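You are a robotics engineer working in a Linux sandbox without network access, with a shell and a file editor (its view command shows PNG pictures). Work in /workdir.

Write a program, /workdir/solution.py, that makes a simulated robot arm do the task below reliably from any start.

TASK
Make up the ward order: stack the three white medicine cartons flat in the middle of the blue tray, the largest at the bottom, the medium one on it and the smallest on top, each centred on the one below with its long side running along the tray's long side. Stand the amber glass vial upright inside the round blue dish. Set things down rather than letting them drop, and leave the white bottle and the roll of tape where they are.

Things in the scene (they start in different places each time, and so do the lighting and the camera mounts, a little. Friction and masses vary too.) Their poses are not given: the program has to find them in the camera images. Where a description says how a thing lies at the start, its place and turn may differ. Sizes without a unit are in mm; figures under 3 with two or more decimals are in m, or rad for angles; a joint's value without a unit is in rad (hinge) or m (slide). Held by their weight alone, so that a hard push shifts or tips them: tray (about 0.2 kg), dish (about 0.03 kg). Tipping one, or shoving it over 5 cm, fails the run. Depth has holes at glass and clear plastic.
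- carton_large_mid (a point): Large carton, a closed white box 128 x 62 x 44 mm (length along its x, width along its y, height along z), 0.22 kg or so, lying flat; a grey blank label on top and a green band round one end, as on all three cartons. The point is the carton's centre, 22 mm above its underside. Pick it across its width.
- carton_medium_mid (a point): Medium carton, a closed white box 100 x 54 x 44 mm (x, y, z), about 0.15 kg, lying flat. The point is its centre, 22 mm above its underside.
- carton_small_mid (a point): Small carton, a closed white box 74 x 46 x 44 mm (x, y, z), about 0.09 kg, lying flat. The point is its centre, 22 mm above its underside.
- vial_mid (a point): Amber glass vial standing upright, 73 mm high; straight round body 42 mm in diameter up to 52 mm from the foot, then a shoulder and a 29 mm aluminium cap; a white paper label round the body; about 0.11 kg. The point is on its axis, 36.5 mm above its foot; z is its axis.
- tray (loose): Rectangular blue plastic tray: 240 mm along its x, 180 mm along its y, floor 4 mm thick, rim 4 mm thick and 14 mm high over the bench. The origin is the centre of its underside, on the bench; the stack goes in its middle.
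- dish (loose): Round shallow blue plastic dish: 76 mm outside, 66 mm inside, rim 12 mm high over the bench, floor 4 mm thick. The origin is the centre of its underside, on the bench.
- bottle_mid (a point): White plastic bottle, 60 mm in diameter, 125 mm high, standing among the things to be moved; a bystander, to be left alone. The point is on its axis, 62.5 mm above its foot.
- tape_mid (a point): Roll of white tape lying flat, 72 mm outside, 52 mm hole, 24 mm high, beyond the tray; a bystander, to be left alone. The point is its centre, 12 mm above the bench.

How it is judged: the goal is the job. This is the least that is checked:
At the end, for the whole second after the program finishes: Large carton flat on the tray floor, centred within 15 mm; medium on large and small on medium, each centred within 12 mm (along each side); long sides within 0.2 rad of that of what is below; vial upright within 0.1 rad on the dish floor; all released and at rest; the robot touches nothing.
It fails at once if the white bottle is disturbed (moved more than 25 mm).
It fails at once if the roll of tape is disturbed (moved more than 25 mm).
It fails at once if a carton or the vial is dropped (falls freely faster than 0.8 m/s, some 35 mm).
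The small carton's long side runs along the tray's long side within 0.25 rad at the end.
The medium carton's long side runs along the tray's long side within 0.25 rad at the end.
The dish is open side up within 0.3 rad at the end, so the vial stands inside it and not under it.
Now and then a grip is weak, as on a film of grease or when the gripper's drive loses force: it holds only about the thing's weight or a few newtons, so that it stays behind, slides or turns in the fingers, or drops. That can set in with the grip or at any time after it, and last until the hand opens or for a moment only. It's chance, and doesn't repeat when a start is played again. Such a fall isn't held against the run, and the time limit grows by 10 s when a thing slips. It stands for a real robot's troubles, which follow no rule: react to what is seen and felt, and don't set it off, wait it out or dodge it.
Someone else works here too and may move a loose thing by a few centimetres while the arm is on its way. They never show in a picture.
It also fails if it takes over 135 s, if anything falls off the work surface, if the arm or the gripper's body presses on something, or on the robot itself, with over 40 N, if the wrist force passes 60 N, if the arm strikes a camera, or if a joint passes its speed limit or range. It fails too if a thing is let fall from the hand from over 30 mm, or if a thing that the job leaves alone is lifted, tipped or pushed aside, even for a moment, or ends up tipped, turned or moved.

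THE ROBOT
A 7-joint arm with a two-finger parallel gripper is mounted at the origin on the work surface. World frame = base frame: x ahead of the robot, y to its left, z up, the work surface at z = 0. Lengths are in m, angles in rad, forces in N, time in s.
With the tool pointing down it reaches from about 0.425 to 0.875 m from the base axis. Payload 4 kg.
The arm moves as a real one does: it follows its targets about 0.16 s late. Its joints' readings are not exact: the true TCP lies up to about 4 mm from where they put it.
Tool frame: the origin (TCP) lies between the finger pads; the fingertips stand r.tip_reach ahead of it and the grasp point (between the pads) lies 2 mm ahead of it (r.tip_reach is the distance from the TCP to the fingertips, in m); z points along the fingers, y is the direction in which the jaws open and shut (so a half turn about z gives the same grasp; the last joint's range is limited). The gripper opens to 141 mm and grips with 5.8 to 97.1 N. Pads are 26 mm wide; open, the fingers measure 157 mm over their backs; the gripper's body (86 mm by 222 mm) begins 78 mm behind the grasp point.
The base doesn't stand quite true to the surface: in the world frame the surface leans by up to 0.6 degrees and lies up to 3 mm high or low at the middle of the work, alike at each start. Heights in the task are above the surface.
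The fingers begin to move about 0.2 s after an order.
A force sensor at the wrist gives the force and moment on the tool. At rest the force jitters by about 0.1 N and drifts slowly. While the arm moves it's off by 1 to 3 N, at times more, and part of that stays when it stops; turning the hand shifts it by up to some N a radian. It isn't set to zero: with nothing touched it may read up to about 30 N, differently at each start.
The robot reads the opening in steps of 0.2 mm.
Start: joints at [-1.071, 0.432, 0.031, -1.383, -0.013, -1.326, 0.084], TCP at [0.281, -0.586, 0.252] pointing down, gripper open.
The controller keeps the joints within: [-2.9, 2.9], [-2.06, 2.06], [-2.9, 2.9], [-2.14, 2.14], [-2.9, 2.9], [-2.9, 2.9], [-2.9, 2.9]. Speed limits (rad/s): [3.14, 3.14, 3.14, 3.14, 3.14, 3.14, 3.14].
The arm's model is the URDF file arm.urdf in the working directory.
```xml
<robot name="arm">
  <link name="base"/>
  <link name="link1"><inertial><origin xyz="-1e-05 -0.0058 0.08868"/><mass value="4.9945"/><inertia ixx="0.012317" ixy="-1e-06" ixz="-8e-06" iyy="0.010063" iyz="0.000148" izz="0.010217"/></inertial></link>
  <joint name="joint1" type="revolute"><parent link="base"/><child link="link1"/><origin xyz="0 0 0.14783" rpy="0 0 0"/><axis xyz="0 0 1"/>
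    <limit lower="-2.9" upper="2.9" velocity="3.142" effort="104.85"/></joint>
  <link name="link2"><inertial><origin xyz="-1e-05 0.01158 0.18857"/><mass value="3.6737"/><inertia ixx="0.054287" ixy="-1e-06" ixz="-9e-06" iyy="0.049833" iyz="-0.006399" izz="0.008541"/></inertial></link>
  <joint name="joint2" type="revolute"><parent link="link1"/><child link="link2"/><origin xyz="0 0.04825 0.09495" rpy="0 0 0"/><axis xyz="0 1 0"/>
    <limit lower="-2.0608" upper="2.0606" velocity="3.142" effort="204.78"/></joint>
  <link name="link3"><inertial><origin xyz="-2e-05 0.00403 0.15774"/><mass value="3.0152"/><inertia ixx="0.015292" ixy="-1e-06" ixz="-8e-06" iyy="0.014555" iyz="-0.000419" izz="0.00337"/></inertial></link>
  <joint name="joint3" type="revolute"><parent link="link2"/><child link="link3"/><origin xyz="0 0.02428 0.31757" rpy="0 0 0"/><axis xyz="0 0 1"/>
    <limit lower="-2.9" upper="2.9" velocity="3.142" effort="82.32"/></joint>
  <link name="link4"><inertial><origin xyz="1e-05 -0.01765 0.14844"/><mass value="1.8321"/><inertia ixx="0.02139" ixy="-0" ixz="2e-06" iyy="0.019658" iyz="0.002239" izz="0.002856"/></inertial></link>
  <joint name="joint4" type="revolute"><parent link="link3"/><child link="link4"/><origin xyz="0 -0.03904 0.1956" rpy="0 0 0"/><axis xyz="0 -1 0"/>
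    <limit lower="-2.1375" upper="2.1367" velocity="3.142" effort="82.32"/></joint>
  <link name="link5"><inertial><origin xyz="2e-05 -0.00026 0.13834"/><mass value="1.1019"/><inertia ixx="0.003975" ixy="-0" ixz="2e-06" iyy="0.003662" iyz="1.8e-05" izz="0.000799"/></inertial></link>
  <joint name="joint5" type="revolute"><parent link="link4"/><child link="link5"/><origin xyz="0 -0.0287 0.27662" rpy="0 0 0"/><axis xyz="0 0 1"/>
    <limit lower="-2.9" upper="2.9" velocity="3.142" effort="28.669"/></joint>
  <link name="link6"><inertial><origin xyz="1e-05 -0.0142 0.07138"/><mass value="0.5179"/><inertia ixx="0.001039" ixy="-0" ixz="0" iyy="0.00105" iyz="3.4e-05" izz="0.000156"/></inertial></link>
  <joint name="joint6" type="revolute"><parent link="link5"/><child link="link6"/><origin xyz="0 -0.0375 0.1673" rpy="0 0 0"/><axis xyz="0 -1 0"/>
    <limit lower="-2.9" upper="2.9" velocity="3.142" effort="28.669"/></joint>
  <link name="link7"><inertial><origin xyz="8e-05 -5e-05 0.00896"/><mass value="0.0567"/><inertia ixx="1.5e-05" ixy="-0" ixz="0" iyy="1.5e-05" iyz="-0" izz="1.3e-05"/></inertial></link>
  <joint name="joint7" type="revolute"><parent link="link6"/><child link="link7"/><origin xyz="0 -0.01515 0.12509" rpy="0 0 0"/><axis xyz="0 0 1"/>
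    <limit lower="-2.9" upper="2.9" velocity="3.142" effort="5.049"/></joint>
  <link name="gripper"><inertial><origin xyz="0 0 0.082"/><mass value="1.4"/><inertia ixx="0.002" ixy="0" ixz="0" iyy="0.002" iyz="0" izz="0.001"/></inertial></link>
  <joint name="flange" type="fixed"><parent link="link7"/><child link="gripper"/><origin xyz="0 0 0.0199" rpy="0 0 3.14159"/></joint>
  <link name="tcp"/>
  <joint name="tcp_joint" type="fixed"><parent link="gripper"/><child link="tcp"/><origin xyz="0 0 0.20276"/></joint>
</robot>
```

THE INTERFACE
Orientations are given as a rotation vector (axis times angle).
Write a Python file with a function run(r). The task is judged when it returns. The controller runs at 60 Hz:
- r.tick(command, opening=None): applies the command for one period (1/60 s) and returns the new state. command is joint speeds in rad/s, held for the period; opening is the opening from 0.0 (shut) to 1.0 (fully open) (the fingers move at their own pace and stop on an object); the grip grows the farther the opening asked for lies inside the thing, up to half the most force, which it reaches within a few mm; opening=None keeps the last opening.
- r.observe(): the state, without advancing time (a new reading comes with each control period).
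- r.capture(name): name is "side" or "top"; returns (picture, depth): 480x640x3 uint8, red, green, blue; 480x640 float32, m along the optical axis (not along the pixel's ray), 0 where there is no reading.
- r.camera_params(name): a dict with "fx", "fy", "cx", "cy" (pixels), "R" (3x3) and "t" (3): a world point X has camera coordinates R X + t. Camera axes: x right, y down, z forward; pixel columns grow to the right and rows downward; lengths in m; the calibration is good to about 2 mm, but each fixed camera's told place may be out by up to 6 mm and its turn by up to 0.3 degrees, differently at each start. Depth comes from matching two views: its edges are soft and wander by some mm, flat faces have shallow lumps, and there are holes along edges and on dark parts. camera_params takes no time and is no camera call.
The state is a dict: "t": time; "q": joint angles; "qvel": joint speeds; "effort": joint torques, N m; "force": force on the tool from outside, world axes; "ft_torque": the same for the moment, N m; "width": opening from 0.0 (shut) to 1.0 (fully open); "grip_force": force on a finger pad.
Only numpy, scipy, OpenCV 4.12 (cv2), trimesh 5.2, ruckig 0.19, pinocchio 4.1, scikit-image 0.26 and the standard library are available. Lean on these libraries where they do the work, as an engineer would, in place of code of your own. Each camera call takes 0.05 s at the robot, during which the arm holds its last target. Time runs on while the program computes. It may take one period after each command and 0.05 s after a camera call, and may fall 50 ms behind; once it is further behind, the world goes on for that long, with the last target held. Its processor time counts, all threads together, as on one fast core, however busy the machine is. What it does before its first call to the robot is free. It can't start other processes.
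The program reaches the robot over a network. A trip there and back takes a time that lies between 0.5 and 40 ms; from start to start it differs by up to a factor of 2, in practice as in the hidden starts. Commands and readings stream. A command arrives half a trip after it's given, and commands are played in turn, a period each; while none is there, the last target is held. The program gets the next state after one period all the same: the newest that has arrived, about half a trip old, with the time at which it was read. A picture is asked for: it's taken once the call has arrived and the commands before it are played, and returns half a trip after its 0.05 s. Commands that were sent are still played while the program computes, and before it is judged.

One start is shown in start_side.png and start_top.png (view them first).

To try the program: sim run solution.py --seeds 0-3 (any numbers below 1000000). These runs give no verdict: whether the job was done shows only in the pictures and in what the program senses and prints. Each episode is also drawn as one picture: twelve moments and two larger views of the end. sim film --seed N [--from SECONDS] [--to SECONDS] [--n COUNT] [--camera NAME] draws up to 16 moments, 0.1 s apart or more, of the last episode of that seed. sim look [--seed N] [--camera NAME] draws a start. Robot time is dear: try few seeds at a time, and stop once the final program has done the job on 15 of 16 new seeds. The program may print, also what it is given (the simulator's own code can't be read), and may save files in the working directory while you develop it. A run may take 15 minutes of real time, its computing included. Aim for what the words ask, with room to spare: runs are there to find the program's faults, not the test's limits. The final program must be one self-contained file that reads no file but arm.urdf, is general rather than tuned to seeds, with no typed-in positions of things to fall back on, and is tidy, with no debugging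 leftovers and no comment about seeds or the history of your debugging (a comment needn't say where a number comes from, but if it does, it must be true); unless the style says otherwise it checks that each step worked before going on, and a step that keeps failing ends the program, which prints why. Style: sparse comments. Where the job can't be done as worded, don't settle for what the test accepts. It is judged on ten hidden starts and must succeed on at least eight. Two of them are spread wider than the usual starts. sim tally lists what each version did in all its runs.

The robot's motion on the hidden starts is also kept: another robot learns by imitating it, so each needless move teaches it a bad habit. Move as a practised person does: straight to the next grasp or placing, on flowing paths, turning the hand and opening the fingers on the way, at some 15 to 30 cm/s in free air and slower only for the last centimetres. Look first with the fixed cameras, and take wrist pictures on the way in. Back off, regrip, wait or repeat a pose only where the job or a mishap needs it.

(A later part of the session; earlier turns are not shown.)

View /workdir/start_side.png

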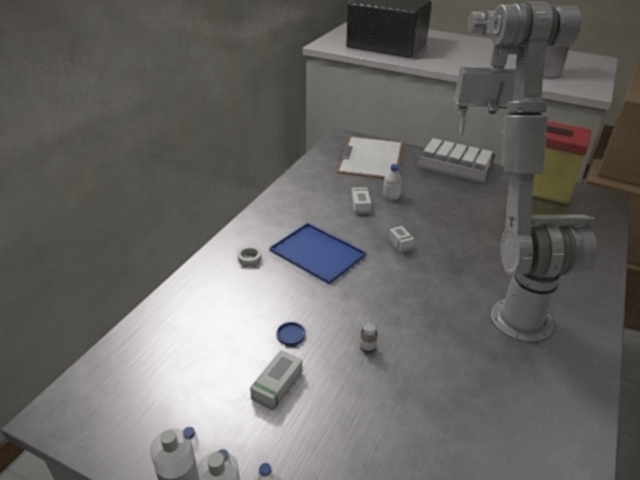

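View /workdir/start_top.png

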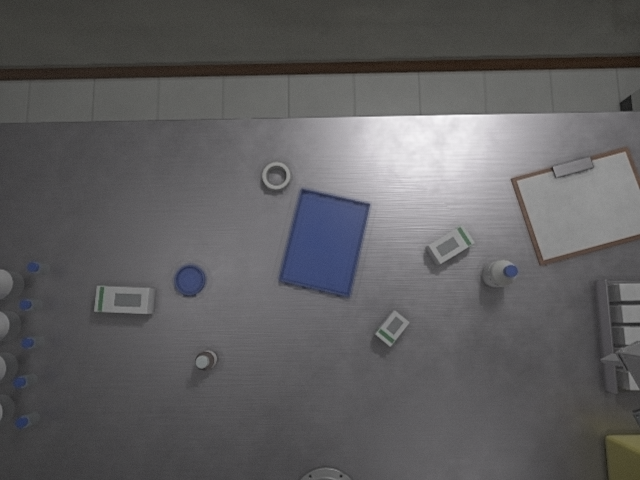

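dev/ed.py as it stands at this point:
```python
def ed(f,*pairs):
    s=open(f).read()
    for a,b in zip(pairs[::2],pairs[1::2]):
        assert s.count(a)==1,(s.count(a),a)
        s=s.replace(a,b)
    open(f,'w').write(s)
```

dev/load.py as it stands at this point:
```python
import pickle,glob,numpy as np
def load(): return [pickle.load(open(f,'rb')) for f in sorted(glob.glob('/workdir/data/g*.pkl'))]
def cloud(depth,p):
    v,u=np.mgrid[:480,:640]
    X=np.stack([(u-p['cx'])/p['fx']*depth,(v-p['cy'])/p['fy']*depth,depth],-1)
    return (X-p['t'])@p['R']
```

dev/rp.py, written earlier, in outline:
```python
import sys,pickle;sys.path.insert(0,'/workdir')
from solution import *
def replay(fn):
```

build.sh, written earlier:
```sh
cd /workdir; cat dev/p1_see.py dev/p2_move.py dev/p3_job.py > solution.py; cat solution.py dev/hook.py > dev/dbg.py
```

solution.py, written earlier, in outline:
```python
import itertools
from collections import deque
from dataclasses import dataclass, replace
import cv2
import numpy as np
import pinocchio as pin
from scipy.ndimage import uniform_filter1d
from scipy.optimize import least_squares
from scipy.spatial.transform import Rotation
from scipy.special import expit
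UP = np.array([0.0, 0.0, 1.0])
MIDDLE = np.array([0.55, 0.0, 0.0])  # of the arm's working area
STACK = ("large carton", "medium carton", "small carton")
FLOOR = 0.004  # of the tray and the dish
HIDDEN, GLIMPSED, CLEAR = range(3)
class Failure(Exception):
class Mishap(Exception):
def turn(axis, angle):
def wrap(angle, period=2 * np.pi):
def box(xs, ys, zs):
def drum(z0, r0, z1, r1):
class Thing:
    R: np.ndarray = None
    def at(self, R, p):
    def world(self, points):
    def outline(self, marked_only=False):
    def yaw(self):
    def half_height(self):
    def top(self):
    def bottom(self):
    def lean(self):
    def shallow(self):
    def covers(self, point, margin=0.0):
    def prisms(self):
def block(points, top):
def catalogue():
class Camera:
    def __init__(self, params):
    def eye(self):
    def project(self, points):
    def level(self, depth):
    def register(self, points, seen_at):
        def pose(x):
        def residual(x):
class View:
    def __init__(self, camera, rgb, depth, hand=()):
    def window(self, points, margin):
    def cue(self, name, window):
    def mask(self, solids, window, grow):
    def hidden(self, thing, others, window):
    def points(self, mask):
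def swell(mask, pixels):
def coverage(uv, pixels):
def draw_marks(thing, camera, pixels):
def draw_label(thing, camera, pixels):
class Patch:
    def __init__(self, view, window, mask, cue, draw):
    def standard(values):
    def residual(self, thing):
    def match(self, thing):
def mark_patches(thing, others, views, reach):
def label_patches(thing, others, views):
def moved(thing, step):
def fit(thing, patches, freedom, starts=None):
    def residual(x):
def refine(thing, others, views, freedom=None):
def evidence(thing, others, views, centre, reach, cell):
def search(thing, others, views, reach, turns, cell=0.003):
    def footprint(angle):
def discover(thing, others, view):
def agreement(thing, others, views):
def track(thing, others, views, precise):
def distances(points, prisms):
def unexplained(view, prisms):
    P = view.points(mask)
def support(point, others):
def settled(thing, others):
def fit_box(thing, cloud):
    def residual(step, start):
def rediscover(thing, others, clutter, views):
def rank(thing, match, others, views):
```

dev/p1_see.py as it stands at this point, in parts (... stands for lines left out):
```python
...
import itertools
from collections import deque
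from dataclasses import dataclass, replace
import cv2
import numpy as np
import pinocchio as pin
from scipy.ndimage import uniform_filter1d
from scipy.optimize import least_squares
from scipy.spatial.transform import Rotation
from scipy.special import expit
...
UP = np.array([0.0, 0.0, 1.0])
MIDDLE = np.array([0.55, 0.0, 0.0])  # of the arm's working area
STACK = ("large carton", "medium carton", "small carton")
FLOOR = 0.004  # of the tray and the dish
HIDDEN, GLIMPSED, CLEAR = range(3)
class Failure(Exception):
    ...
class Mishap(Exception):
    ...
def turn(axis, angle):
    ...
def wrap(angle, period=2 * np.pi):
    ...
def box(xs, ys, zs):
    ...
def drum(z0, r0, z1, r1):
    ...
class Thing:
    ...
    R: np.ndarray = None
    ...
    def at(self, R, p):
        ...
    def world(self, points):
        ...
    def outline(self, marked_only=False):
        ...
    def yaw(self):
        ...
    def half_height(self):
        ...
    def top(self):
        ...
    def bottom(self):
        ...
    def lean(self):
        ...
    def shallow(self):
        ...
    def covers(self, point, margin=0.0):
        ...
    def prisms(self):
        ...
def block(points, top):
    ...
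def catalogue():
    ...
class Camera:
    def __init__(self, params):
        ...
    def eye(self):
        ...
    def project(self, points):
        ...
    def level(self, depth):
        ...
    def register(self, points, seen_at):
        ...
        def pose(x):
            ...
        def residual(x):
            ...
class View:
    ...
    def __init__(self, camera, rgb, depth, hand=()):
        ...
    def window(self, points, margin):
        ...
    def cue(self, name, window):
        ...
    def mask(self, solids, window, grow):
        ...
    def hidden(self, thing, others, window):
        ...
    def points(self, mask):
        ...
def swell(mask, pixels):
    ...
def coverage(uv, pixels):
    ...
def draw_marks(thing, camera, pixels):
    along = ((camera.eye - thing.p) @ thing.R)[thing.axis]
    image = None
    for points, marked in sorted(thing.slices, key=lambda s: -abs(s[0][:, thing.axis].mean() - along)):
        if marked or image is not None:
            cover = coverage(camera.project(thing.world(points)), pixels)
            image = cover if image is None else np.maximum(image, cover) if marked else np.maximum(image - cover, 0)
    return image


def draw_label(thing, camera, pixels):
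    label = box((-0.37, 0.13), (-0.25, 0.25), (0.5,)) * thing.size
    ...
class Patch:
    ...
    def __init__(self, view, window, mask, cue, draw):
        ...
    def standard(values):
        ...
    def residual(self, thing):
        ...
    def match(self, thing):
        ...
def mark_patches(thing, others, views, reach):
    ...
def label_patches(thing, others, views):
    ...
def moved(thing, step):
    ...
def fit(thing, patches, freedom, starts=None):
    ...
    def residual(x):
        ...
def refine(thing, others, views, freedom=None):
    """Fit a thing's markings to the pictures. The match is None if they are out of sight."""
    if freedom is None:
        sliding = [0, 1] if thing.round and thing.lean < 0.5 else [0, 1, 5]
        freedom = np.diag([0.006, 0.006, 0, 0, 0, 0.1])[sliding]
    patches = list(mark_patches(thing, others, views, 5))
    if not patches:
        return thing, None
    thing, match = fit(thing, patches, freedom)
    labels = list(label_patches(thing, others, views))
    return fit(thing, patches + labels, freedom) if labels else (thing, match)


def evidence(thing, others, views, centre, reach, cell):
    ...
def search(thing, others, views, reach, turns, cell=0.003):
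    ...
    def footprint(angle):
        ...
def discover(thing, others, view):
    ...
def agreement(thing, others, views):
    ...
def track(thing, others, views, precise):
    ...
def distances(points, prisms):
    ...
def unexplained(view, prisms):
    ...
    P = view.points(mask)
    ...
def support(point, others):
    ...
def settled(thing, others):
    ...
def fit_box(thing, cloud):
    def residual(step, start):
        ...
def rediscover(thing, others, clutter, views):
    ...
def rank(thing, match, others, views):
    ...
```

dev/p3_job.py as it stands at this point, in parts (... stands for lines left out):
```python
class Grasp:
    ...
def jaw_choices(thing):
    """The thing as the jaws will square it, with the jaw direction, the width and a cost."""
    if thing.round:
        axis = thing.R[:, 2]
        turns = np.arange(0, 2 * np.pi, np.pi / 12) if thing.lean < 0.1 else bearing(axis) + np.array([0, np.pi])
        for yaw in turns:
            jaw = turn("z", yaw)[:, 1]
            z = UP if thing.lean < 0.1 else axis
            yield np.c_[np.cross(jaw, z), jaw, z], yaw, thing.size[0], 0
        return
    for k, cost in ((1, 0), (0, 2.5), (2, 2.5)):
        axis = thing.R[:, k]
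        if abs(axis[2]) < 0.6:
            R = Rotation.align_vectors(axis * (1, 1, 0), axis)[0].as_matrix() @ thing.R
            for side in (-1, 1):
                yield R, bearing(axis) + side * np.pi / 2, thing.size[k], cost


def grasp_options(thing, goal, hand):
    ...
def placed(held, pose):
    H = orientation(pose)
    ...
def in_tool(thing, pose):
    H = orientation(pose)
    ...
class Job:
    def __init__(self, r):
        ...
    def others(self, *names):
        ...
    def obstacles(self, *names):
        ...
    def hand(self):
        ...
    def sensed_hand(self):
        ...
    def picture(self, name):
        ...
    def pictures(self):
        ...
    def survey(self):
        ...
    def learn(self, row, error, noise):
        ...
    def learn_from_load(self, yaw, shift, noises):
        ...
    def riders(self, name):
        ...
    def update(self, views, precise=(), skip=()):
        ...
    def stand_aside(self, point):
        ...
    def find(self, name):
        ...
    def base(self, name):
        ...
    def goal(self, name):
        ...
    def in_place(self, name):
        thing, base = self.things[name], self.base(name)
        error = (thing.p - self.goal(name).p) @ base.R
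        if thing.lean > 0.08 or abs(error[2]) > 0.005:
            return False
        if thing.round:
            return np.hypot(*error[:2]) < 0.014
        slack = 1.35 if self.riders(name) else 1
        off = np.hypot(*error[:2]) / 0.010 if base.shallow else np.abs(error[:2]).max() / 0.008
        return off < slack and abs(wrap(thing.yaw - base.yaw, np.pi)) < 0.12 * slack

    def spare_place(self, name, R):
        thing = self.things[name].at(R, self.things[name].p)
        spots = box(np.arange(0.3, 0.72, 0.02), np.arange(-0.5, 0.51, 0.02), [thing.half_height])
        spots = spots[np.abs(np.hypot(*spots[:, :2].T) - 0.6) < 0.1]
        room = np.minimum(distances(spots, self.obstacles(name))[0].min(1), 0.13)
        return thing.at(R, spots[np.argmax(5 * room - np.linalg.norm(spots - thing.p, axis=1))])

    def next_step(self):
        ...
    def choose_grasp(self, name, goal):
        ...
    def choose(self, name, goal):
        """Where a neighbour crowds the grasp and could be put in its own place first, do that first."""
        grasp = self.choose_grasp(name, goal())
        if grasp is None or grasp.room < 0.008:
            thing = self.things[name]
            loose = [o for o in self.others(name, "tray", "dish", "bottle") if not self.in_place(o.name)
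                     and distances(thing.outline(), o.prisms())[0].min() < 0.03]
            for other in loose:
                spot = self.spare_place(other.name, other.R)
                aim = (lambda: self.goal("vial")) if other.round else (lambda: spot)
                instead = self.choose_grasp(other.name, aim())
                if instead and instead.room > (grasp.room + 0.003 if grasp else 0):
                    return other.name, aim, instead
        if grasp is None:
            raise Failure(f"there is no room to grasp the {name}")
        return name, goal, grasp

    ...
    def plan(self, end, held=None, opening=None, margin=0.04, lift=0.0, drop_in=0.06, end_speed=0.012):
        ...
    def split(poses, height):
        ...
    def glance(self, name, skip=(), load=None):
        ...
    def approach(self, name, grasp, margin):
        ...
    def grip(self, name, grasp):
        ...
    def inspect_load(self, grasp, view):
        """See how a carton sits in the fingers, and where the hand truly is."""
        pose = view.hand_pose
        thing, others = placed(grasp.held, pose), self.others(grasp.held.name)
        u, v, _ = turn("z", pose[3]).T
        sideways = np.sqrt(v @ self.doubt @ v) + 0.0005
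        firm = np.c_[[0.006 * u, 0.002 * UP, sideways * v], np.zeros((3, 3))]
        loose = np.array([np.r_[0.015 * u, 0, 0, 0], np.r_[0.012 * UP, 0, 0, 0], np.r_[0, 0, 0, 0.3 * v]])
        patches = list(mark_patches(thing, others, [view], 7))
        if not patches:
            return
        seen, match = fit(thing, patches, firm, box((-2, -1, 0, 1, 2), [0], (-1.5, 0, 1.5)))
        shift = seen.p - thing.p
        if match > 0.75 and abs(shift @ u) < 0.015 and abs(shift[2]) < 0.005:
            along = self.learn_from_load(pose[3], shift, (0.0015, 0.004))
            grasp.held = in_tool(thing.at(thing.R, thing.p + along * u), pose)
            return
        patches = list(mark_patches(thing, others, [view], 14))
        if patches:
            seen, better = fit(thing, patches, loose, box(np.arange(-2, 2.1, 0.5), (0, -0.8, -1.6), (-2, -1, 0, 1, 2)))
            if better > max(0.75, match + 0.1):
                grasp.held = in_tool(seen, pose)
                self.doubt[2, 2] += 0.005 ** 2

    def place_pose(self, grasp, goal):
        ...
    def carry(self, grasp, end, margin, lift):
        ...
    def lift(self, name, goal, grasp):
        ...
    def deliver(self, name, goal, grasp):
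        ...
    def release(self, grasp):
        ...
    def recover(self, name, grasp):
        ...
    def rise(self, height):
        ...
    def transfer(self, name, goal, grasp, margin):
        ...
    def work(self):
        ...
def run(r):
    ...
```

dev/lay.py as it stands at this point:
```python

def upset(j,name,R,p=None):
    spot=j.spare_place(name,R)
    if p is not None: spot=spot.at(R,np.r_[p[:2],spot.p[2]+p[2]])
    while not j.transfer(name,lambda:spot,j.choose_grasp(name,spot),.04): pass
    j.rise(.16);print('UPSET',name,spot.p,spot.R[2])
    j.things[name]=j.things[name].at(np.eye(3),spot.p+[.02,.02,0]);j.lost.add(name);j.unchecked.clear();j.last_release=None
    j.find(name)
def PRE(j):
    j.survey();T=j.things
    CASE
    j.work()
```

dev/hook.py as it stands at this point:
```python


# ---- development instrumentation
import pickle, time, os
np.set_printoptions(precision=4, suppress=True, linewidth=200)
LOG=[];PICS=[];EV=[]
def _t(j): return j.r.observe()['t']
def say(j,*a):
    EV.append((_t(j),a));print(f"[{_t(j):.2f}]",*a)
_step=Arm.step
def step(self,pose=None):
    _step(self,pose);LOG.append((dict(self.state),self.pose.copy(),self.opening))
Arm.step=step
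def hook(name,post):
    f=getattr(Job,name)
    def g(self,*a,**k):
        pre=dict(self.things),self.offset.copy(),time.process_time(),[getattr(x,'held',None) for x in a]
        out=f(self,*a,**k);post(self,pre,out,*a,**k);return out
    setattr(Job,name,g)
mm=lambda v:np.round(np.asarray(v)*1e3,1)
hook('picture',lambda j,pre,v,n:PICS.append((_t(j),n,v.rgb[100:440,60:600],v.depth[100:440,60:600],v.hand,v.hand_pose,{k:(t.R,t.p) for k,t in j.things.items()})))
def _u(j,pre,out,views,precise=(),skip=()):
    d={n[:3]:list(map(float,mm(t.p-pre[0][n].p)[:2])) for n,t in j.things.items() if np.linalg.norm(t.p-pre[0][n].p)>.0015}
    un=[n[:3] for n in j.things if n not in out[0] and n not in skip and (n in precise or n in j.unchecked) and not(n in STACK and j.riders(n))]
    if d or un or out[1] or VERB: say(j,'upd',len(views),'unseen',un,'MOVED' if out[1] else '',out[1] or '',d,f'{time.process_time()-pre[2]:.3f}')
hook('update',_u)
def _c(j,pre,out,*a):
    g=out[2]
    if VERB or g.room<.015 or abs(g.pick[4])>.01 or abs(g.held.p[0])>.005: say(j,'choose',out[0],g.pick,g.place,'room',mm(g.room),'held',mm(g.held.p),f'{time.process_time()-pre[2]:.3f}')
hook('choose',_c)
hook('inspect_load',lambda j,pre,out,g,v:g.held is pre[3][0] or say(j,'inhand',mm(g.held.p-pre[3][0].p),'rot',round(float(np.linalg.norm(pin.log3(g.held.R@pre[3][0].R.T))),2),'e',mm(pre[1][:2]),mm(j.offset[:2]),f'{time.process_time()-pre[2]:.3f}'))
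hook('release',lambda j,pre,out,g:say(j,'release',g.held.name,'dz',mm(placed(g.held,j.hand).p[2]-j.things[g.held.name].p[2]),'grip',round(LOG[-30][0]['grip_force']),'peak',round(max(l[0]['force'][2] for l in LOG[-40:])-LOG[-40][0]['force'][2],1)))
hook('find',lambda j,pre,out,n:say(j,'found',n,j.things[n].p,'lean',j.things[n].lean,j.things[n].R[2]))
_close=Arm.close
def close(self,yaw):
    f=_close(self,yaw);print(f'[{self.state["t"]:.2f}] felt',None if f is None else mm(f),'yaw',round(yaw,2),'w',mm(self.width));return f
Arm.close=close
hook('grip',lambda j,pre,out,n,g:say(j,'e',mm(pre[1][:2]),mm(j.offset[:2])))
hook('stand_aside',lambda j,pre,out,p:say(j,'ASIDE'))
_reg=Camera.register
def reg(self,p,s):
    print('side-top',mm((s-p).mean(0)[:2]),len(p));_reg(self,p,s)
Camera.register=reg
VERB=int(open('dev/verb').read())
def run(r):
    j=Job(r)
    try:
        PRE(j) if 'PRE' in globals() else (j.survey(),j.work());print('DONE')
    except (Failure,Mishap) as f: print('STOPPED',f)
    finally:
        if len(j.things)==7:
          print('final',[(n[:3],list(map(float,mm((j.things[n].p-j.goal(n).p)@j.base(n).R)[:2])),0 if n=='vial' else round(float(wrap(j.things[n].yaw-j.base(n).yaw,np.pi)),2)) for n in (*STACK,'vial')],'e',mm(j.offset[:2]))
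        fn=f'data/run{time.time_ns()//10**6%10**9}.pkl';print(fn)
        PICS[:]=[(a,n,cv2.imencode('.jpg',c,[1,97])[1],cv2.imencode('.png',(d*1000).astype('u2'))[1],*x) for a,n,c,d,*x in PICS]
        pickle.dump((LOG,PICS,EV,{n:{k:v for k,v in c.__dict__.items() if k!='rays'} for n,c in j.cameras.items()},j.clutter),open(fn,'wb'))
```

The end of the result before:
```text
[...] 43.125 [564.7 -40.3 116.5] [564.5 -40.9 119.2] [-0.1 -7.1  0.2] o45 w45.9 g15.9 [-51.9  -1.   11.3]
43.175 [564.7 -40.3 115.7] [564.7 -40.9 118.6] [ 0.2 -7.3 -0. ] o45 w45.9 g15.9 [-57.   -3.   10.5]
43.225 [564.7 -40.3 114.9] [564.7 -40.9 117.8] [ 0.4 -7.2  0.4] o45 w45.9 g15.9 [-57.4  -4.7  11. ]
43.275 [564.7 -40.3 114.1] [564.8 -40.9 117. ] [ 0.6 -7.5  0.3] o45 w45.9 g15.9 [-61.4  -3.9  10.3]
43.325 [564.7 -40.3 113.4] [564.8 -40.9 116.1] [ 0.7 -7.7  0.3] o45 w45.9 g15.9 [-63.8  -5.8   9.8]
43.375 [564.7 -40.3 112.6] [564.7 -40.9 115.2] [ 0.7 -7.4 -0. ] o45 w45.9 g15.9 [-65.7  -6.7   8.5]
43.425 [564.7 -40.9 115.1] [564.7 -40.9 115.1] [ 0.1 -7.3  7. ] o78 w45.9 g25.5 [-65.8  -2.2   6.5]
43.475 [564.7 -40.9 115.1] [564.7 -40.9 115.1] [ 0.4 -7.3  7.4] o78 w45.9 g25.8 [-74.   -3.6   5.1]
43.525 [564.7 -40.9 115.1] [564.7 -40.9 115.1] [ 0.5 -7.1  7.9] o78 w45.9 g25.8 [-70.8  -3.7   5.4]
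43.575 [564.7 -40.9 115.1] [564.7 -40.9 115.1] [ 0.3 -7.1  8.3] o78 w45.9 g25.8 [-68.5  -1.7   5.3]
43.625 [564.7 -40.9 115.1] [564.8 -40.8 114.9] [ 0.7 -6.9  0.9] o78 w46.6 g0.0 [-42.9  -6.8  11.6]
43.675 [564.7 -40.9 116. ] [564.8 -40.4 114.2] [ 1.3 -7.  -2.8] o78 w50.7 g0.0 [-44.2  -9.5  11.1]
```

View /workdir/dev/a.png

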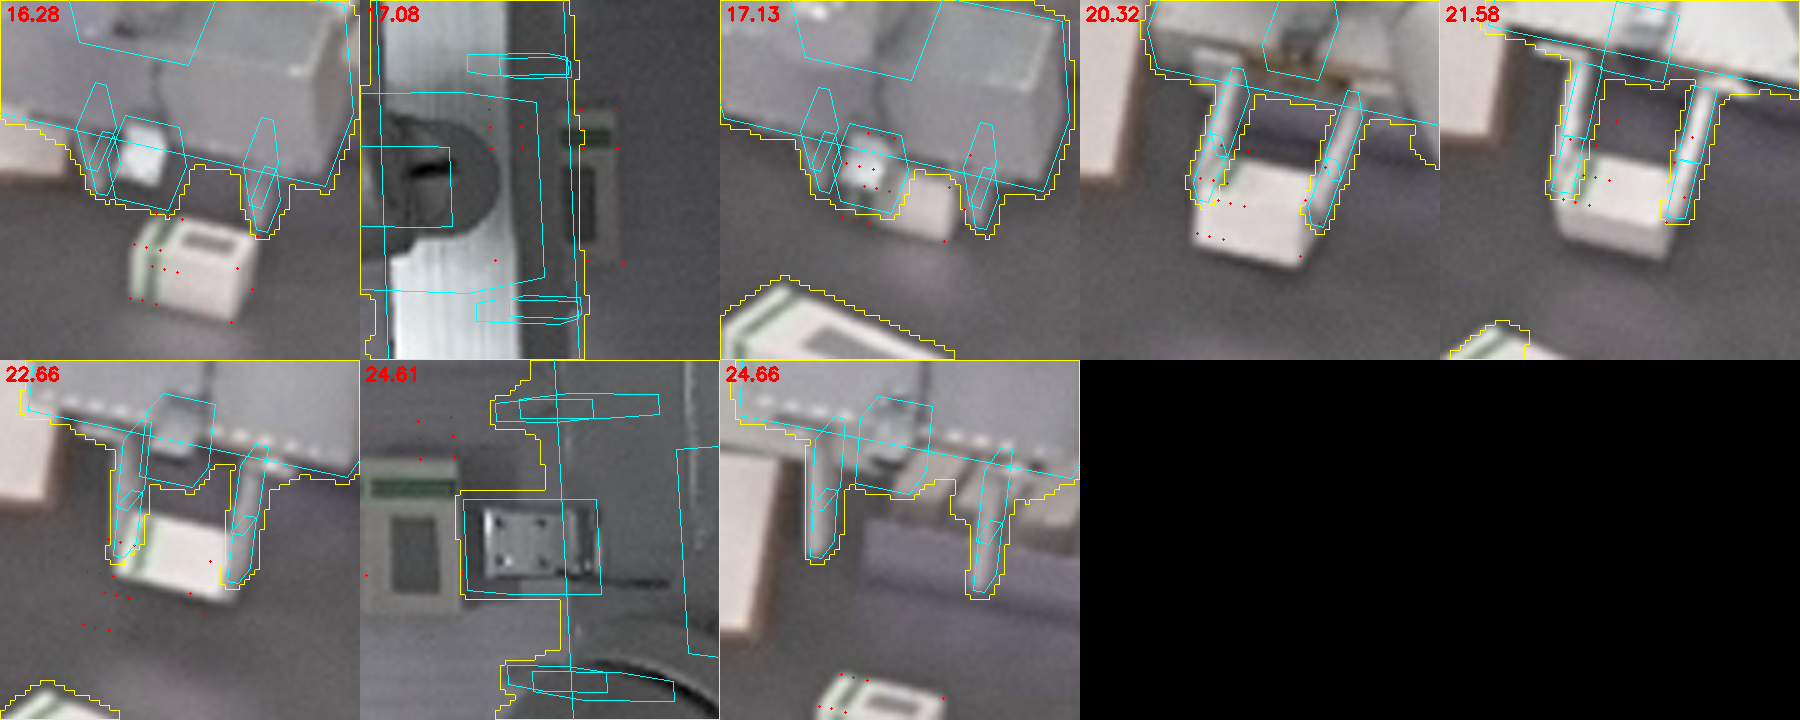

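```bash
cd /workdir/dev; python3 - <<'E'
from ed import ed
ed('p1_see.py',
'''    along = ((camera.eye - thing.p) @ thing.R)[thing.axis]
''','''    eye = (camera.eye - thing.p) @ thing.R
''','.mean() - along))','.mean() - eye[thing.axis]))',
'''np.maximum(image - cover, 0)
    return image
''','''np.maximum(image - cover, 0)
    if thing.name in STACK and eye[2] < -thing.size[2] / 2:  # the underside is blank
        underside = thing.world(box((-0.5, 0.5), (-0.5, 0.5), (-0.5,)) * thing.size)
        image = np.maximum(image - coverage(camera.project(underside), pixels), 0)
    return image
''')
ed('p3_job.py',
'''        if not patches:
            return
        seen, match = fit(thing, patches, firm''','''        if not patches or thing.lean > 0.3 or abs(thing.R[:, 1] @ v) < 0.9:
            return
        seen, match = fit(thing, patches, firm''',
'''            if better > max(0.75, match + 0.1):''','''            if better > max(0.82, fit(thing, patches, firm)[1] + 0.15):''',
'''        if grasp is None:
            raise Failure(f"there is no room to grasp the {name}")
        return name, goal, grasp
''','''        if grasp is not None:
            return name, goal, grasp
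        for angle in (np.pi / 2, -np.pi / 2, np.pi):  # no one grasp suits both ends: set it down turned, and regrasp
            spot = self.spare_place(name, turn("z", angle) @ settled(thing, []).R)
            grasp = self.choose_grasp(name, spot)
            if grasp is not None:
                return name, lambda: spot, grasp
        raise Failure(f"there is no room to grasp the {name}")
''',
'''        grasp = self.choose_grasp(name, goal())
        if grasp is None or grasp.room < 0.008:
            thing = self.things[name]
''','''        thing, grasp = self.things[name], self.choose_grasp(name, goal())
        if grasp is None or grasp.room < 0.008:
''')
ed('lay.py',"    spot=j.spare_place(name,R)\n","    spot=j.spare_place(name,R)\n    for a in (0,1.5,-1.5,3):\n        spot=j.spare_place(name,turn('z',a)@R)\n        if j.choose_grasp(name,spot): break\n")
ed('hook.py',"print('final',","print('final',",)
E
sh build.sh
cat > plan_test.py <<'E'
# offline: grasp planning for fallen things at random places
import sys,time;sys.path.insert(0,'/workdir');import os;os.chdir('/workdir')
from solution import *
from dev.load import load
np.set_printoptions(precision=3,suppress=True,linewidth=200)
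class R:
    def __init__(s,d): s.d=d
    def camera_params(s,n): return s.d[n+'_p']
    def capture(s,n): return s.d[n][0]
    def observe(s): return s.d['s']
def jobs():
    for d in load():
        j=Job(R(d));j.survey();yield j
if __name__=='__main__':
  rng=np.random.default_rng(0);st={}
  for j in jobs():
    T=j.things;T0=dict(T)
    gaps=sorted((round(float(distances(skin(np.outer(a.size,(-.5,.5)),.005)@a.R.T+a.p if not a.round else a.outline(),b.prisms())[0].min()*1e3)),a.name[:3],b.name[:3]) for a in T.values() for b in T.values() if a.name<b.name)[:2]
    print(gaps,len(j.clutter),'rmin',round(min(np.hypot(*t.p[:2]) for t in T.values()),3),[(round(g.room*1e3),round(g.pick[4],2)) for g in [j.choose_grasp(n,j.goal(n)) for n in(*STACK,'vial')]])
    for n in(*STACK,'vial'):
      for k,Q in(('side',turn('x',np.pi/2)),('end',turn('y',np.pi/2))):
        for i in range(3):
          t=T0[n].at(turn('z',rng.uniform(-3,3))@Q,T0[n].p);t.p[2]=t.half_height;T[n]=t
          t0=time.process_time();g=j.choose_grasp(n,j.goal(n));o='direct'
          if g is None:
            try: j.choose(n,lambda:j.goal(n));o='via'
            except Failure: o='none'
          st.setdefault((n,k),[]).append((o,time.process_time()-t0))
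      T[n]=j.goal(n)
  for k,v in st.items(): print(k,{o:sum(x[0]==o for x in v) for o in('direct','via','none')},round(max(x[1] for x in v),2))
E
OMP_NUM_THREADS=1 python3 plan_test.py
```

```text
[(52, 'bot', 'via'), (67, 'dis', 'sma')] 8 rmin 0.454 [(16, np.float64(0.0)), (16, np.float64(0.0)), (16, np.float64(0.0)), (16, np.float64(0.0))]
[(31, 'dis', 'med'), (67, 'lar', 'sma')] 13 rmin 0.451 [(16, np.float64(0.0)), (16, np.float64(0.0)), (16, np.float64(0.0)), (16, np.float64(0.0))]
[(37, 'lar', 'med'), (48, 'dis', 'tra')] 13 rmin 0.453 [(16, np.float64(0.0)), (16, np.float64(0.0)), (16, np.float64(0.0)), (16, np.float64(0.0))]
[(37, 'bot', 'tra'), (73, 'dis', 'lar')] 10 rmin 0.432 [(16, np.float64(0.0)), (16, np.float64(0.0)), (16, np.float64(0.0)), (16, np.float64(0.0))]
[(37, 'dis', 'med'), (41, 'dis', 'via')] 9 rmin 0.447 [(16, np.float64(0.0)), (16, np.float64(0.0)), (16, np.float64(0.0)), (16, np.float64(0.0))]
[(34, 'bot', 'tra'), (73, 'sma', 'tra')] 14 rmin 0.471 [(16, np.float64(0.0)), (16, np.float64(0.0)), (16, np.float64(0.0)), (16, np.float64(0.0))]
[(34, 'bot', 'tra'), (112, 'dis', 'lar')] 10 rmin 0.468 [(16, np.float64(0.0)), (16, np.float64(0.0)), (16, np.float64(0.0)), (16, np.float64(0.0))]
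[(35, 'lar', 'sma'), (57, 'med', 'tra')] 12 rmin 0.581 [(16, np.float64(0.0)), (16, np.float64(0.0)), (16, np.float64(0.0)), (16, np.float64(0.0))]
[(55, 'dis', 'sma'), (59, 'dis', 'lar')] 11 rmin 0.469 [(16, np.float64(0.0)), (16, np.float64(0.0)), (16, np.float64(0.0)), (16, np.float64(0.0))]
[(84, 'tra', 'via'), (102, 'lar', 'sma')] 9 rmin 0.467 [(16, np.float64(0.0)), (16, np.float64(0.0)), (16, np.float64(0.0)), (16, np.float64(0.0))]
[(42, 'med', 'tra'), (57, 'sma', 'tra')] 9 rmin 0.431 [(16, np.float64(0.0)), (16, np.float64(0.0)), (16, np.float64(0.0)), (16, np.float64(0.0))]
[(30, 'bot', 'lar'), (61, 'tra', 'via')] 13 rmin 0.488 [(16, np.float64(0.0)), (16, np.float64(0.0)), (16, np.float64(0.0)), (16, np.float64(0.0))]
[(53, 'dis', 'via'), (60, 'med', 'sma')] 11 rmin 0.508 [(16, np.float64(0.0)), (16, np.float64(0.0)), (16, np.float64(0.0)), (16, np.float64(0.0))]
[(33, 'dis', 'med'), (38, 'med', 'tra')] 14 rmin 0.453 [(16, np.float64(0.0)), (16, np.float64(0.0)), (16, np.float64(0.0)), (16, np.float64(0.0))]
[(29, 'med', 'via'), (47, 'bot', 'med')] 10 rmin 0.543 [(16, np.float64(0.0)), (16, np.float64(0.0)), (16, np.float64(0.0)), (16, np.float64(0.0))]
[(29, 'med', 'via'), (45, 'dis', 'tra')] 12 rmin 0.465 [(16, np.float64(0.0)), (16, np.float64(0.0)), (16, np.float64(0.0)), (15, np.float64(0.0))]
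('large carton', 'side') {'direct': 41, 'via': 7, 'none': 0} 0.5
('large carton', 'end') {'direct': 39, 'via': 9, 'none': 0} 0.46
('medium carton', 'side') {'direct': 42, 'via': 6, 'none': 0} 0.47
('medium carton', 'end') {'direct': 39, 'via': 9, 'none': 0} 0.54
('small carton', 'side') {'direct': 44, 'via': 4, 'none': 0} 0.19
('small carton', 'end') {'direct': 34, 'via': 14, 'none': 0} 0.2
('vial', 'side') {'direct': 43, 'via': 2, 'none': 3} 2.62
('vial', 'end') {'direct': 42, 'via': 1, 'none': 5} 1.38
```

```bash
cd /workdir/dev; python3 - <<'E'
from ed import ed
ed('p3_job.py',
'''        for angle in (np.pi / 2, -np.pi / 2, np.pi):  # no one grasp suits both ends: set it down turned, and regrasp
            spot = self.spare_place(name, turn("z", angle) @ settled(thing, []).R)
''','''        # No one grasp suits both ends: set it down somewhere free, and regrasp.
        for R, angle in itertools.product((goal().R, settled(thing, []).R), (0.8, -0.8, 2.4)):
            spot = self.spare_place(name, turn("z", angle) @ R)
''')
E
sh build.sh; cat > path_test.py <<'E'
from plan_test import *
rng=np.random.default_rng(int(sys.argv[1]));j=next(jobs());T=j.things;arm=j.arm
class Ideal:
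    def tick(s,v,o): return dict(arm.state,q=arm.q,width=o)
arm.r=Ideal();j.offset[:]=0
def gap(a,b):
    pts=lambda t:t.outline() if t.round else t.world(skin(np.outer(t.size,(-.5,.5)),.008))
    return min(distances(pts(a),b.prisms())[0].min(),distances(pts(b),a.prisms())[0].min())
out=[]
for ep in range(50):
    done=[];T['tray']=T['tray'].at(turn('z',rng.uniform(-.5,.5)),[rng.uniform(.42,.66),rng.uniform(-.16,.16),.007]);done=[T['tray']]
    for n in(*STACK,'dish','vial','bottle'):
        while 1:
            p=np.array([rng.uniform(.33,.7),rng.uniform(-.56,.56),T[n].size[2]/2])
            t=T[n].at(turn('z',rng.uniform(-3.2,3.2)),p);g=[gap(t,o) for o in done]
            if min(g)>.028 and .42<np.hypot(*p[:2])<.8 and (n!='bottle' or min(g)<.04): break
        T[n]=t;done.append(t)
    arm.q=START.copy();arm.pose=arm.pose_at(START);arm.opening=STROKE;arm.state=dict(arm.state,width=1.)
    arm.elbow=START[2];arm.elbow=min(arm.elbow_for(np.r_[.98*o.p,0,0]) for o in j.others('bottle'));steps=0
    while (step:=j.next_step()) and steps<9:
        steps+=1
        try: n,goal,g=j.choose(*step)
        except Failure as f: print(ep,f);break
        arm.elbow=min(arm.elbow_for(g.pick),arm.elbow_for(g.place))
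        for leg in(0,1):
            if leg==0: P=j.plan(g.pick,opening=g.opening,drop_in=.05);pts=np.vstack([BODY,fingers(g.opening)]);pr=j.obstacles()
            else: P=np.vstack(j.carry(g,g.place,.04,.06));pts=np.vstack([BODY,fingers(g.width),g.held.world(skin(np.outer(g.held.size,(-.5,.5)),.01))]);pr=j.obstacles(n)
            arm.opening=g.opening;err=0;sp=0;cl=1;q4=0
            for i,p in enumerate(P):
                q=arm.q;arm.step(p);err=max(err,np.linalg.norm(arm.pose_at(arm.q)[:3]-p[:3]));sp=max(sp,abs(arm.q-q).max()*60);q4=max(q4,abs(arm.q[3]))
                if i%3==0 and np.linalg.norm(p[:3]-P[-1,:3])>.025 and np.linalg.norm(p[:3]-P[0,:3])>.025: cl=min(cl,clearance(pts,p,pr))
            out.append((g.room,cl,err,sp,abs(g.pick[4]),len(P)/60))
            if g.room<.012 and leg or cl<.01 or err>.002 or sp>2: print(ep,n,leg,'room,cl,err,sp',np.array(out[-1][:4]),g.pick,g.place,g.width)
        T[n]=goal()
    if steps!=4: print(ep,'steps',steps)
o=np.array(out);print(np.percentile(o,[0,5,50,95,100],axis=0),(o[:,4]>0).mean())
E
export OMP_NUM_THREADS=1; python3 plan_test.py | tail -3 > o3 & python3 path_test.py 0 > o1 & python3 path_test.py 1 > o2; wait; cat o1 o2 o3
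```

```text
33 large carton 1 room,cl,err,sp [0.011 0.023 0.    1.381] [ 0.398  0.459  0.028 -1.385  0.524] [0.556 0.126 0.032 0.476 0.524] 0.062
[[0.011 0.011 0.    0.383 0.    1.483]
 [0.016 0.014 0.    0.462 0.    1.933]
 [0.016 0.019 0.    0.668 0.    2.583]
 [0.016 0.063 0.    1.628 0.    4.203]
 [0.016 0.067 0.    1.918 0.524 5.283]] 0.035
[[0.012 0.012 0.    0.312 0.    1.533]
 [0.015 0.014 0.    0.456 0.    1.933]
 [0.016 0.018 0.    0.713 0.    2.6  ]
 [0.016 0.066 0.    1.697 0.    4.301]
 [0.016 0.067 0.    1.998 0.524 5.25 ]] 0.02
('small carton', 'end') {'direct': 34, 'via': 14, 'none': 0} 0.52
('vial', 'side') {'direct': 43, 'via': 3, 'none': 2} 3.9
('vial', 'end') {'direct': 42, 'via': 1, 'none': 5} 3.83
```

```bash
cd /workdir/dev; cat > v_test.py <<'E'
from plan_test import *
rng=np.random.default_rng(0)
for k,j in enumerate(jobs()):
    T=j.things
    for n in STACK:T[n]=j.goal(n)
    v=T['vial']
    for a in np.arange(0,6.28,.8):
        T['vial']=t=v.at(turn('z',a)@turn('y',np.pi/2),np.r_[v.p[:2],.021])
        try:j.choose('vial',lambda:j.goal('vial'))
        except Failure: print(k,t.p,'axis-bearing',round(wrap(a-bearing(t.p)),2),'bottle',T['bottle'].p-t.p,[ (c,p) for c,p,*_ in itertools.islice(grasp_options(t,j.spare_place('vial',t.R),j.hand),1)])
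E
OMP_NUM_THREADS=1 python3 v_test.py
```

```text
0 [ 0.493 -0.366  0.021] axis-bearing 3.04 bottle [ 0.043 -0.094  0.041] []
1 [ 0.467 -0.188  0.021] axis-bearing 2.78 bottle [0.174 0.486 0.041] []
2 [0.566 0.339 0.021] axis-bearing 2.66 bottle [ 0.026 -0.623  0.041] []
6 [ 0.535 -0.444  0.021] axis-bearing 3.09 bottle [0.099 0.701 0.041] []
8 [0.538 0.295 0.021] axis-bearing 2.7 bottle [ 0.104 -0.038  0.041] []
9 [ 0.418 -0.271  0.021] axis-bearing 2.98 bottle [ 0.242 -0.027  0.041] []
11 [0.627 0.183 0.021] axis-bearing 2.92 bottle [-0.162  0.061  0.041] []
12 [ 0.529 -0.279  0.021] axis-bearing 2.89 bottle [0.017 0.709 0.041] []
13 [ 0.629 -0.328  0.021] axis-bearing 2.88 bottle [-0.17   0.037  0.041] []
```

```bash
cd /workdir/dev; python3 - <<'E'
from ed import ed
ed('p3_job.py',
'''    if thing.round:
        axis = thing.R[:, 2]
        turns = np.arange(0, 2 * np.pi, np.pi / 12) if thing.lean < 0.1 else bearing(axis) + np.array([0, np.pi])
        for yaw in turns:
            jaw = turn("z", yaw)[:, 1]
            z = UP if thing.lean < 0.1 else axis
            yield np.c_[np.cross(jaw, z), jaw, z], yaw, thing.size[0], 0
        return
    for k, cost in ((1, 0), (0, 2.5), (2, 2.5)):
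        axis = thing.R[:, k]
        if abs(axis[2]) < 0.6:
            R = Rotation.align_vectors(axis * (1, 1, 0), axis)[0].as_matrix() @ thing.R
            for side in (-1, 1):
                yield R, bearing(axis) + side * np.pi / 2, thing.size[k], cost
''','''    if thing.round and thing.lean < 0.1:
        for yaw in np.arange(0, 2 * np.pi, np.pi / 12):
            yield turn("z", yaw), yaw, thing.size[0], 0
    elif thing.round:
        yaw = bearing(thing.R[:, 2])
        for flip in (0, np.pi):
            yield turn("z", yaw) @ turn("y", thing.lean), yaw + flip, thing.size[0], 0
    else:
        for k, cost in ((1, 0), (0, 2.5), (2, 2.5)):
            axis = thing.R[:, k]
            if abs(axis[2]) < 0.6:
                R = Rotation.align_vectors(axis * (1, 1, 0), axis)[0].as_matrix() @ thing.R
                for side in (-1, 1):
                    yield R, bearing(axis) + side * np.pi / 2, thing.size[k], cost
''')
E
sh build.sh; OMP_NUM_THREADS=1 python3 v_test.py; cd ..; rm data/run*
(cat dev/dbg.py; sed "s/CASE/upset(j,STACK[1],T[STACK[1]].R@turn('y',np.pi\/2));upset(j,STACK[2],T[STACK[2]].R@turn('x',np.pi\/2))/" dev/lay.py) > dev/x.py;  sim run dev/x.py --seeds 7 | cut -c1-220 | grep -v '\] e \['
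(cat dev/dbg.py; sed "s/CASE/t=T['tray'];upset(j,STACK[0],t.R@turn('z',1.2),np.r_[t.world(np.array([0,.105,0]))[:2],.014]);upset(j,STACK[1],T[STACK[1]].R@turn('x',np.pi\/2))/" dev/lay.py) > dev/x.py;  sim run dev/x.py --seeds 12 | cut -c1-220 | grep -v '\] e \['
```

```text
seed 7: stopped at 0.28 s: the program stopped with an error, or used up its computing time (0.28 s, 0.08 s of it while the program computed)
  peaks (forces smoothed over 0.04 s; joint_speed as a share of its limit): {'wrist_N': 0.01, 'joint_speed': 0.0}
  printed:
    Traceback (most recent call last):
      File "/workdir/dev/x.py", line 1426, in run
        PRE(j) if 'PRE' in globals() else (j.survey(),j.work());print('DONE')
        ~~~^^^
      File "/workdir/dev/x.py", line 1447, in PRE
        upset(j,STACK[1],T[STACK[1]].R@turn('y',np.pi/2));upset(j,STACK[2],T[STACK[2]].R@turn('x',np.pi/2))
        ~~~~~^^^^^^^^^^^^^^^^^^^^^^^^^^^^^^^^^^^^^^^^^^^^
      File "/workdir/dev/x.py", line 1441, in upset
        while not j.transfer(name,lambda:spot,j.choose_grasp(name,spot),.04): pass
                  ~~~~~~~~~~^^^^^^^^^^^^^^^^^^^^^^^^^^^^^^^^^^^^^^^^^^^^^^^^
      File "/workdir/dev/x.py", line 1327, in transfer
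        if not self.approach(name, grasp, margin):
               ~~~~~~~~~~~~~^^^^^^^^^^^^^^^^^^^^^
      File "/workdir/dev/x.py", line 1168, in approach
        arm.elbow = min(arm.elbow_for(grasp.pick), arm.elbow_for(grasp.place))
                                      ^^^^^^^^^^
    AttributeError: 'NoneType' object has no attribute 'pick'
    side-top [4.2 8.1] 5
    data/run218950770.pkl
1 run
seed 12: ran (63.03 s, 2.46 s of it while the program computed)
  peaks (forces smoothed over 0.04 s; joint_speed as a share of its limit): {'wrist_N': 14.98, 'joint_speed': 0.64}
  printed:
    side-top [3.7 2.9] 5
    [6.10] felt 0.0 yaw 0.39 w 62.0
    large carton: the grip is weak, setting it back
    [7.61] felt 0.0 yaw 0.39 w 62.0
    [10.11] inhand [-0.2 -0.  -0. ] rot 0.0 e [-2.  0.] [-1.3  0.3] 0.020
    [11.31] release large carton dz 14.4 grip 24 peak 16.8
    UPSET large carton [ 0.408  -0.0575  0.036 ] [0. 0. 1.]
    [12.52] found large carton [ 0.4107 -0.0854  0.022 ] lean 0.0 [0. 0. 1.]
    [15.90] felt -4.3 yaw -0.41 w 99.9
    [15.95] upd 2 unseen ['lar']   {} 0.176
    [18.78] upd 1 unseen ['lar']   {} 0.051
    [18.90] upd 2 unseen [] MOVED {'large carton'} {'lar': [-3.0, 17.3]} 0.184
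    [20.27] release medium carton dz -1.9 grip 29 peak 17.4
    UPSET medium carton [0.48  0.26  0.027] [0. 1. 0.]
    [23.98] ASIDE
    [24.36] found medium carton [0.4818 0.2621 0.027 ] lean 1.5707963267948966 [0. 1. 0.]
    [24.36] choose large carton [ 0.3968 -0.085   0.033  -2.1439  0.    ] [ 0.4481  0.0417  0.037  -0.1935  0.    ] room 15.4 held [-20.  -0.  11.] 0.052
    [25.53] upd 1 unseen [] MOVED {'large carton'} {'lar': [2.7, -17.0]} 0.150
    [25.53] choose large carton [ 0.4043 -0.0931  0.028  -2.2275  0.    ] [ 0.4383  0.0436  0.032  -0.1935  0.    ] room 14.5 held [-10.   0.   6.] 0.035
    [25.90] upd 1 unseen ['lar']   {} 0.184
    [26.04] upd 2 unseen ['lar']   {} 0.216
    [27.19] felt -13.4 yaw -2.23 w 64.8
    [30.59] release large carton dz -0.8 grip 46 peak 10.2
    [30.59] choose medium carton [ 0.4726  0.266   0.033  -0.4006 -0.5236] [ 0.4265  0.039   0.08   -1.7626  1.0472] room 16.0 held [ 5.7  0.  10.2] 0.066
    [32.16] upd 1 unseen [] MOVED {'large carton'} {'lar': [-15.7, -7.4]} 0.140
    [33.44] upd 1 unseen ['lar']   {} 0.170
    [33.58] upd 2 unseen ['lar']   {} 0.221
    [34.74] felt 9.9 yaw -0.16 w 62.2
    [35.52] inhand [-1.6  0.   0. ] rot 0.0 e [1.8 2.3] [1.6 2.1] 0.016
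    [36.71] release large carton dz 0.3 grip 32 peak 18.5
    [36.71] choose medium carton [ 0.4726  0.266   0.033  -0.4006 -0.5236] [ 0.4272  0.0386  0.08   -1.7651  1.0472] room 16.0 held [ 5.7  0.  10.2] 0.066
    [39.44] felt -2.4 yaw -0.4 w 100.1
    [39.44] upd 2 unseen []   {'lar': [1.0, 2.8]} 0.066
    [43.62] release medium carton dz 1.7 grip 29 peak 6.8
    [46.09] upd 1 unseen ['med']   {} 0.113
    [47.24] felt 0.0 yaw -0.4 w 45.7
    [47.31] upd 2 unseen ['med']   {} 0.188
    [50.17] release small carton dz -0.8 grip 26 peak 15.7
    [53.27] felt -2.2 yaw -0.26 w 41.4
    [57.63] release vial dz 1.0 grip 25 peak 14.0
    [58.88] upd 2 unseen []   {'via': [-1.7, -0.3]} 0.165
    [60.08] ASIDE
    [60.28] upd 2 unseen ['via']   {} 0.215
    [60.50] ASIDE
    [60.65] upd 2 unseen []   {'sma': [0.3, -1.6]} 0.120
    [60.87] ASIDE
    [61.29] ASIDE
    STOPPED can't see whether everything is in place
    data/run219104803.pkl
seed 12 drawn, picture: /workdir/pics/film_34_12.png
1 run
```

```bash
cd /workdir/dev; python3 -c "
from rp import *
V,_=replay('../data/run219104803.pkl');ims=[]
for i,v in enumerate(V[:-1]):
  if any(abs(v.t-t)<.17 for t in(12.4,24.2,25.4,25.8,32.1,33.4,46,46.9,60.5)):
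    W=V[i+1].W;n='large carton' if v.t<40 else 'medium carton';v.W=W
    ims.append(crop(v,W[n].p,W[n],s=40,Z=4))
ims=ims[:18];ims+=[ims[0]*0]*(18-len(ims))
cv2.imwrite('a.png',np.vstack([np.hstack(ims[k:k+6]) for k in(0,6,12)]))"
```

View /workdir/dev/a.png

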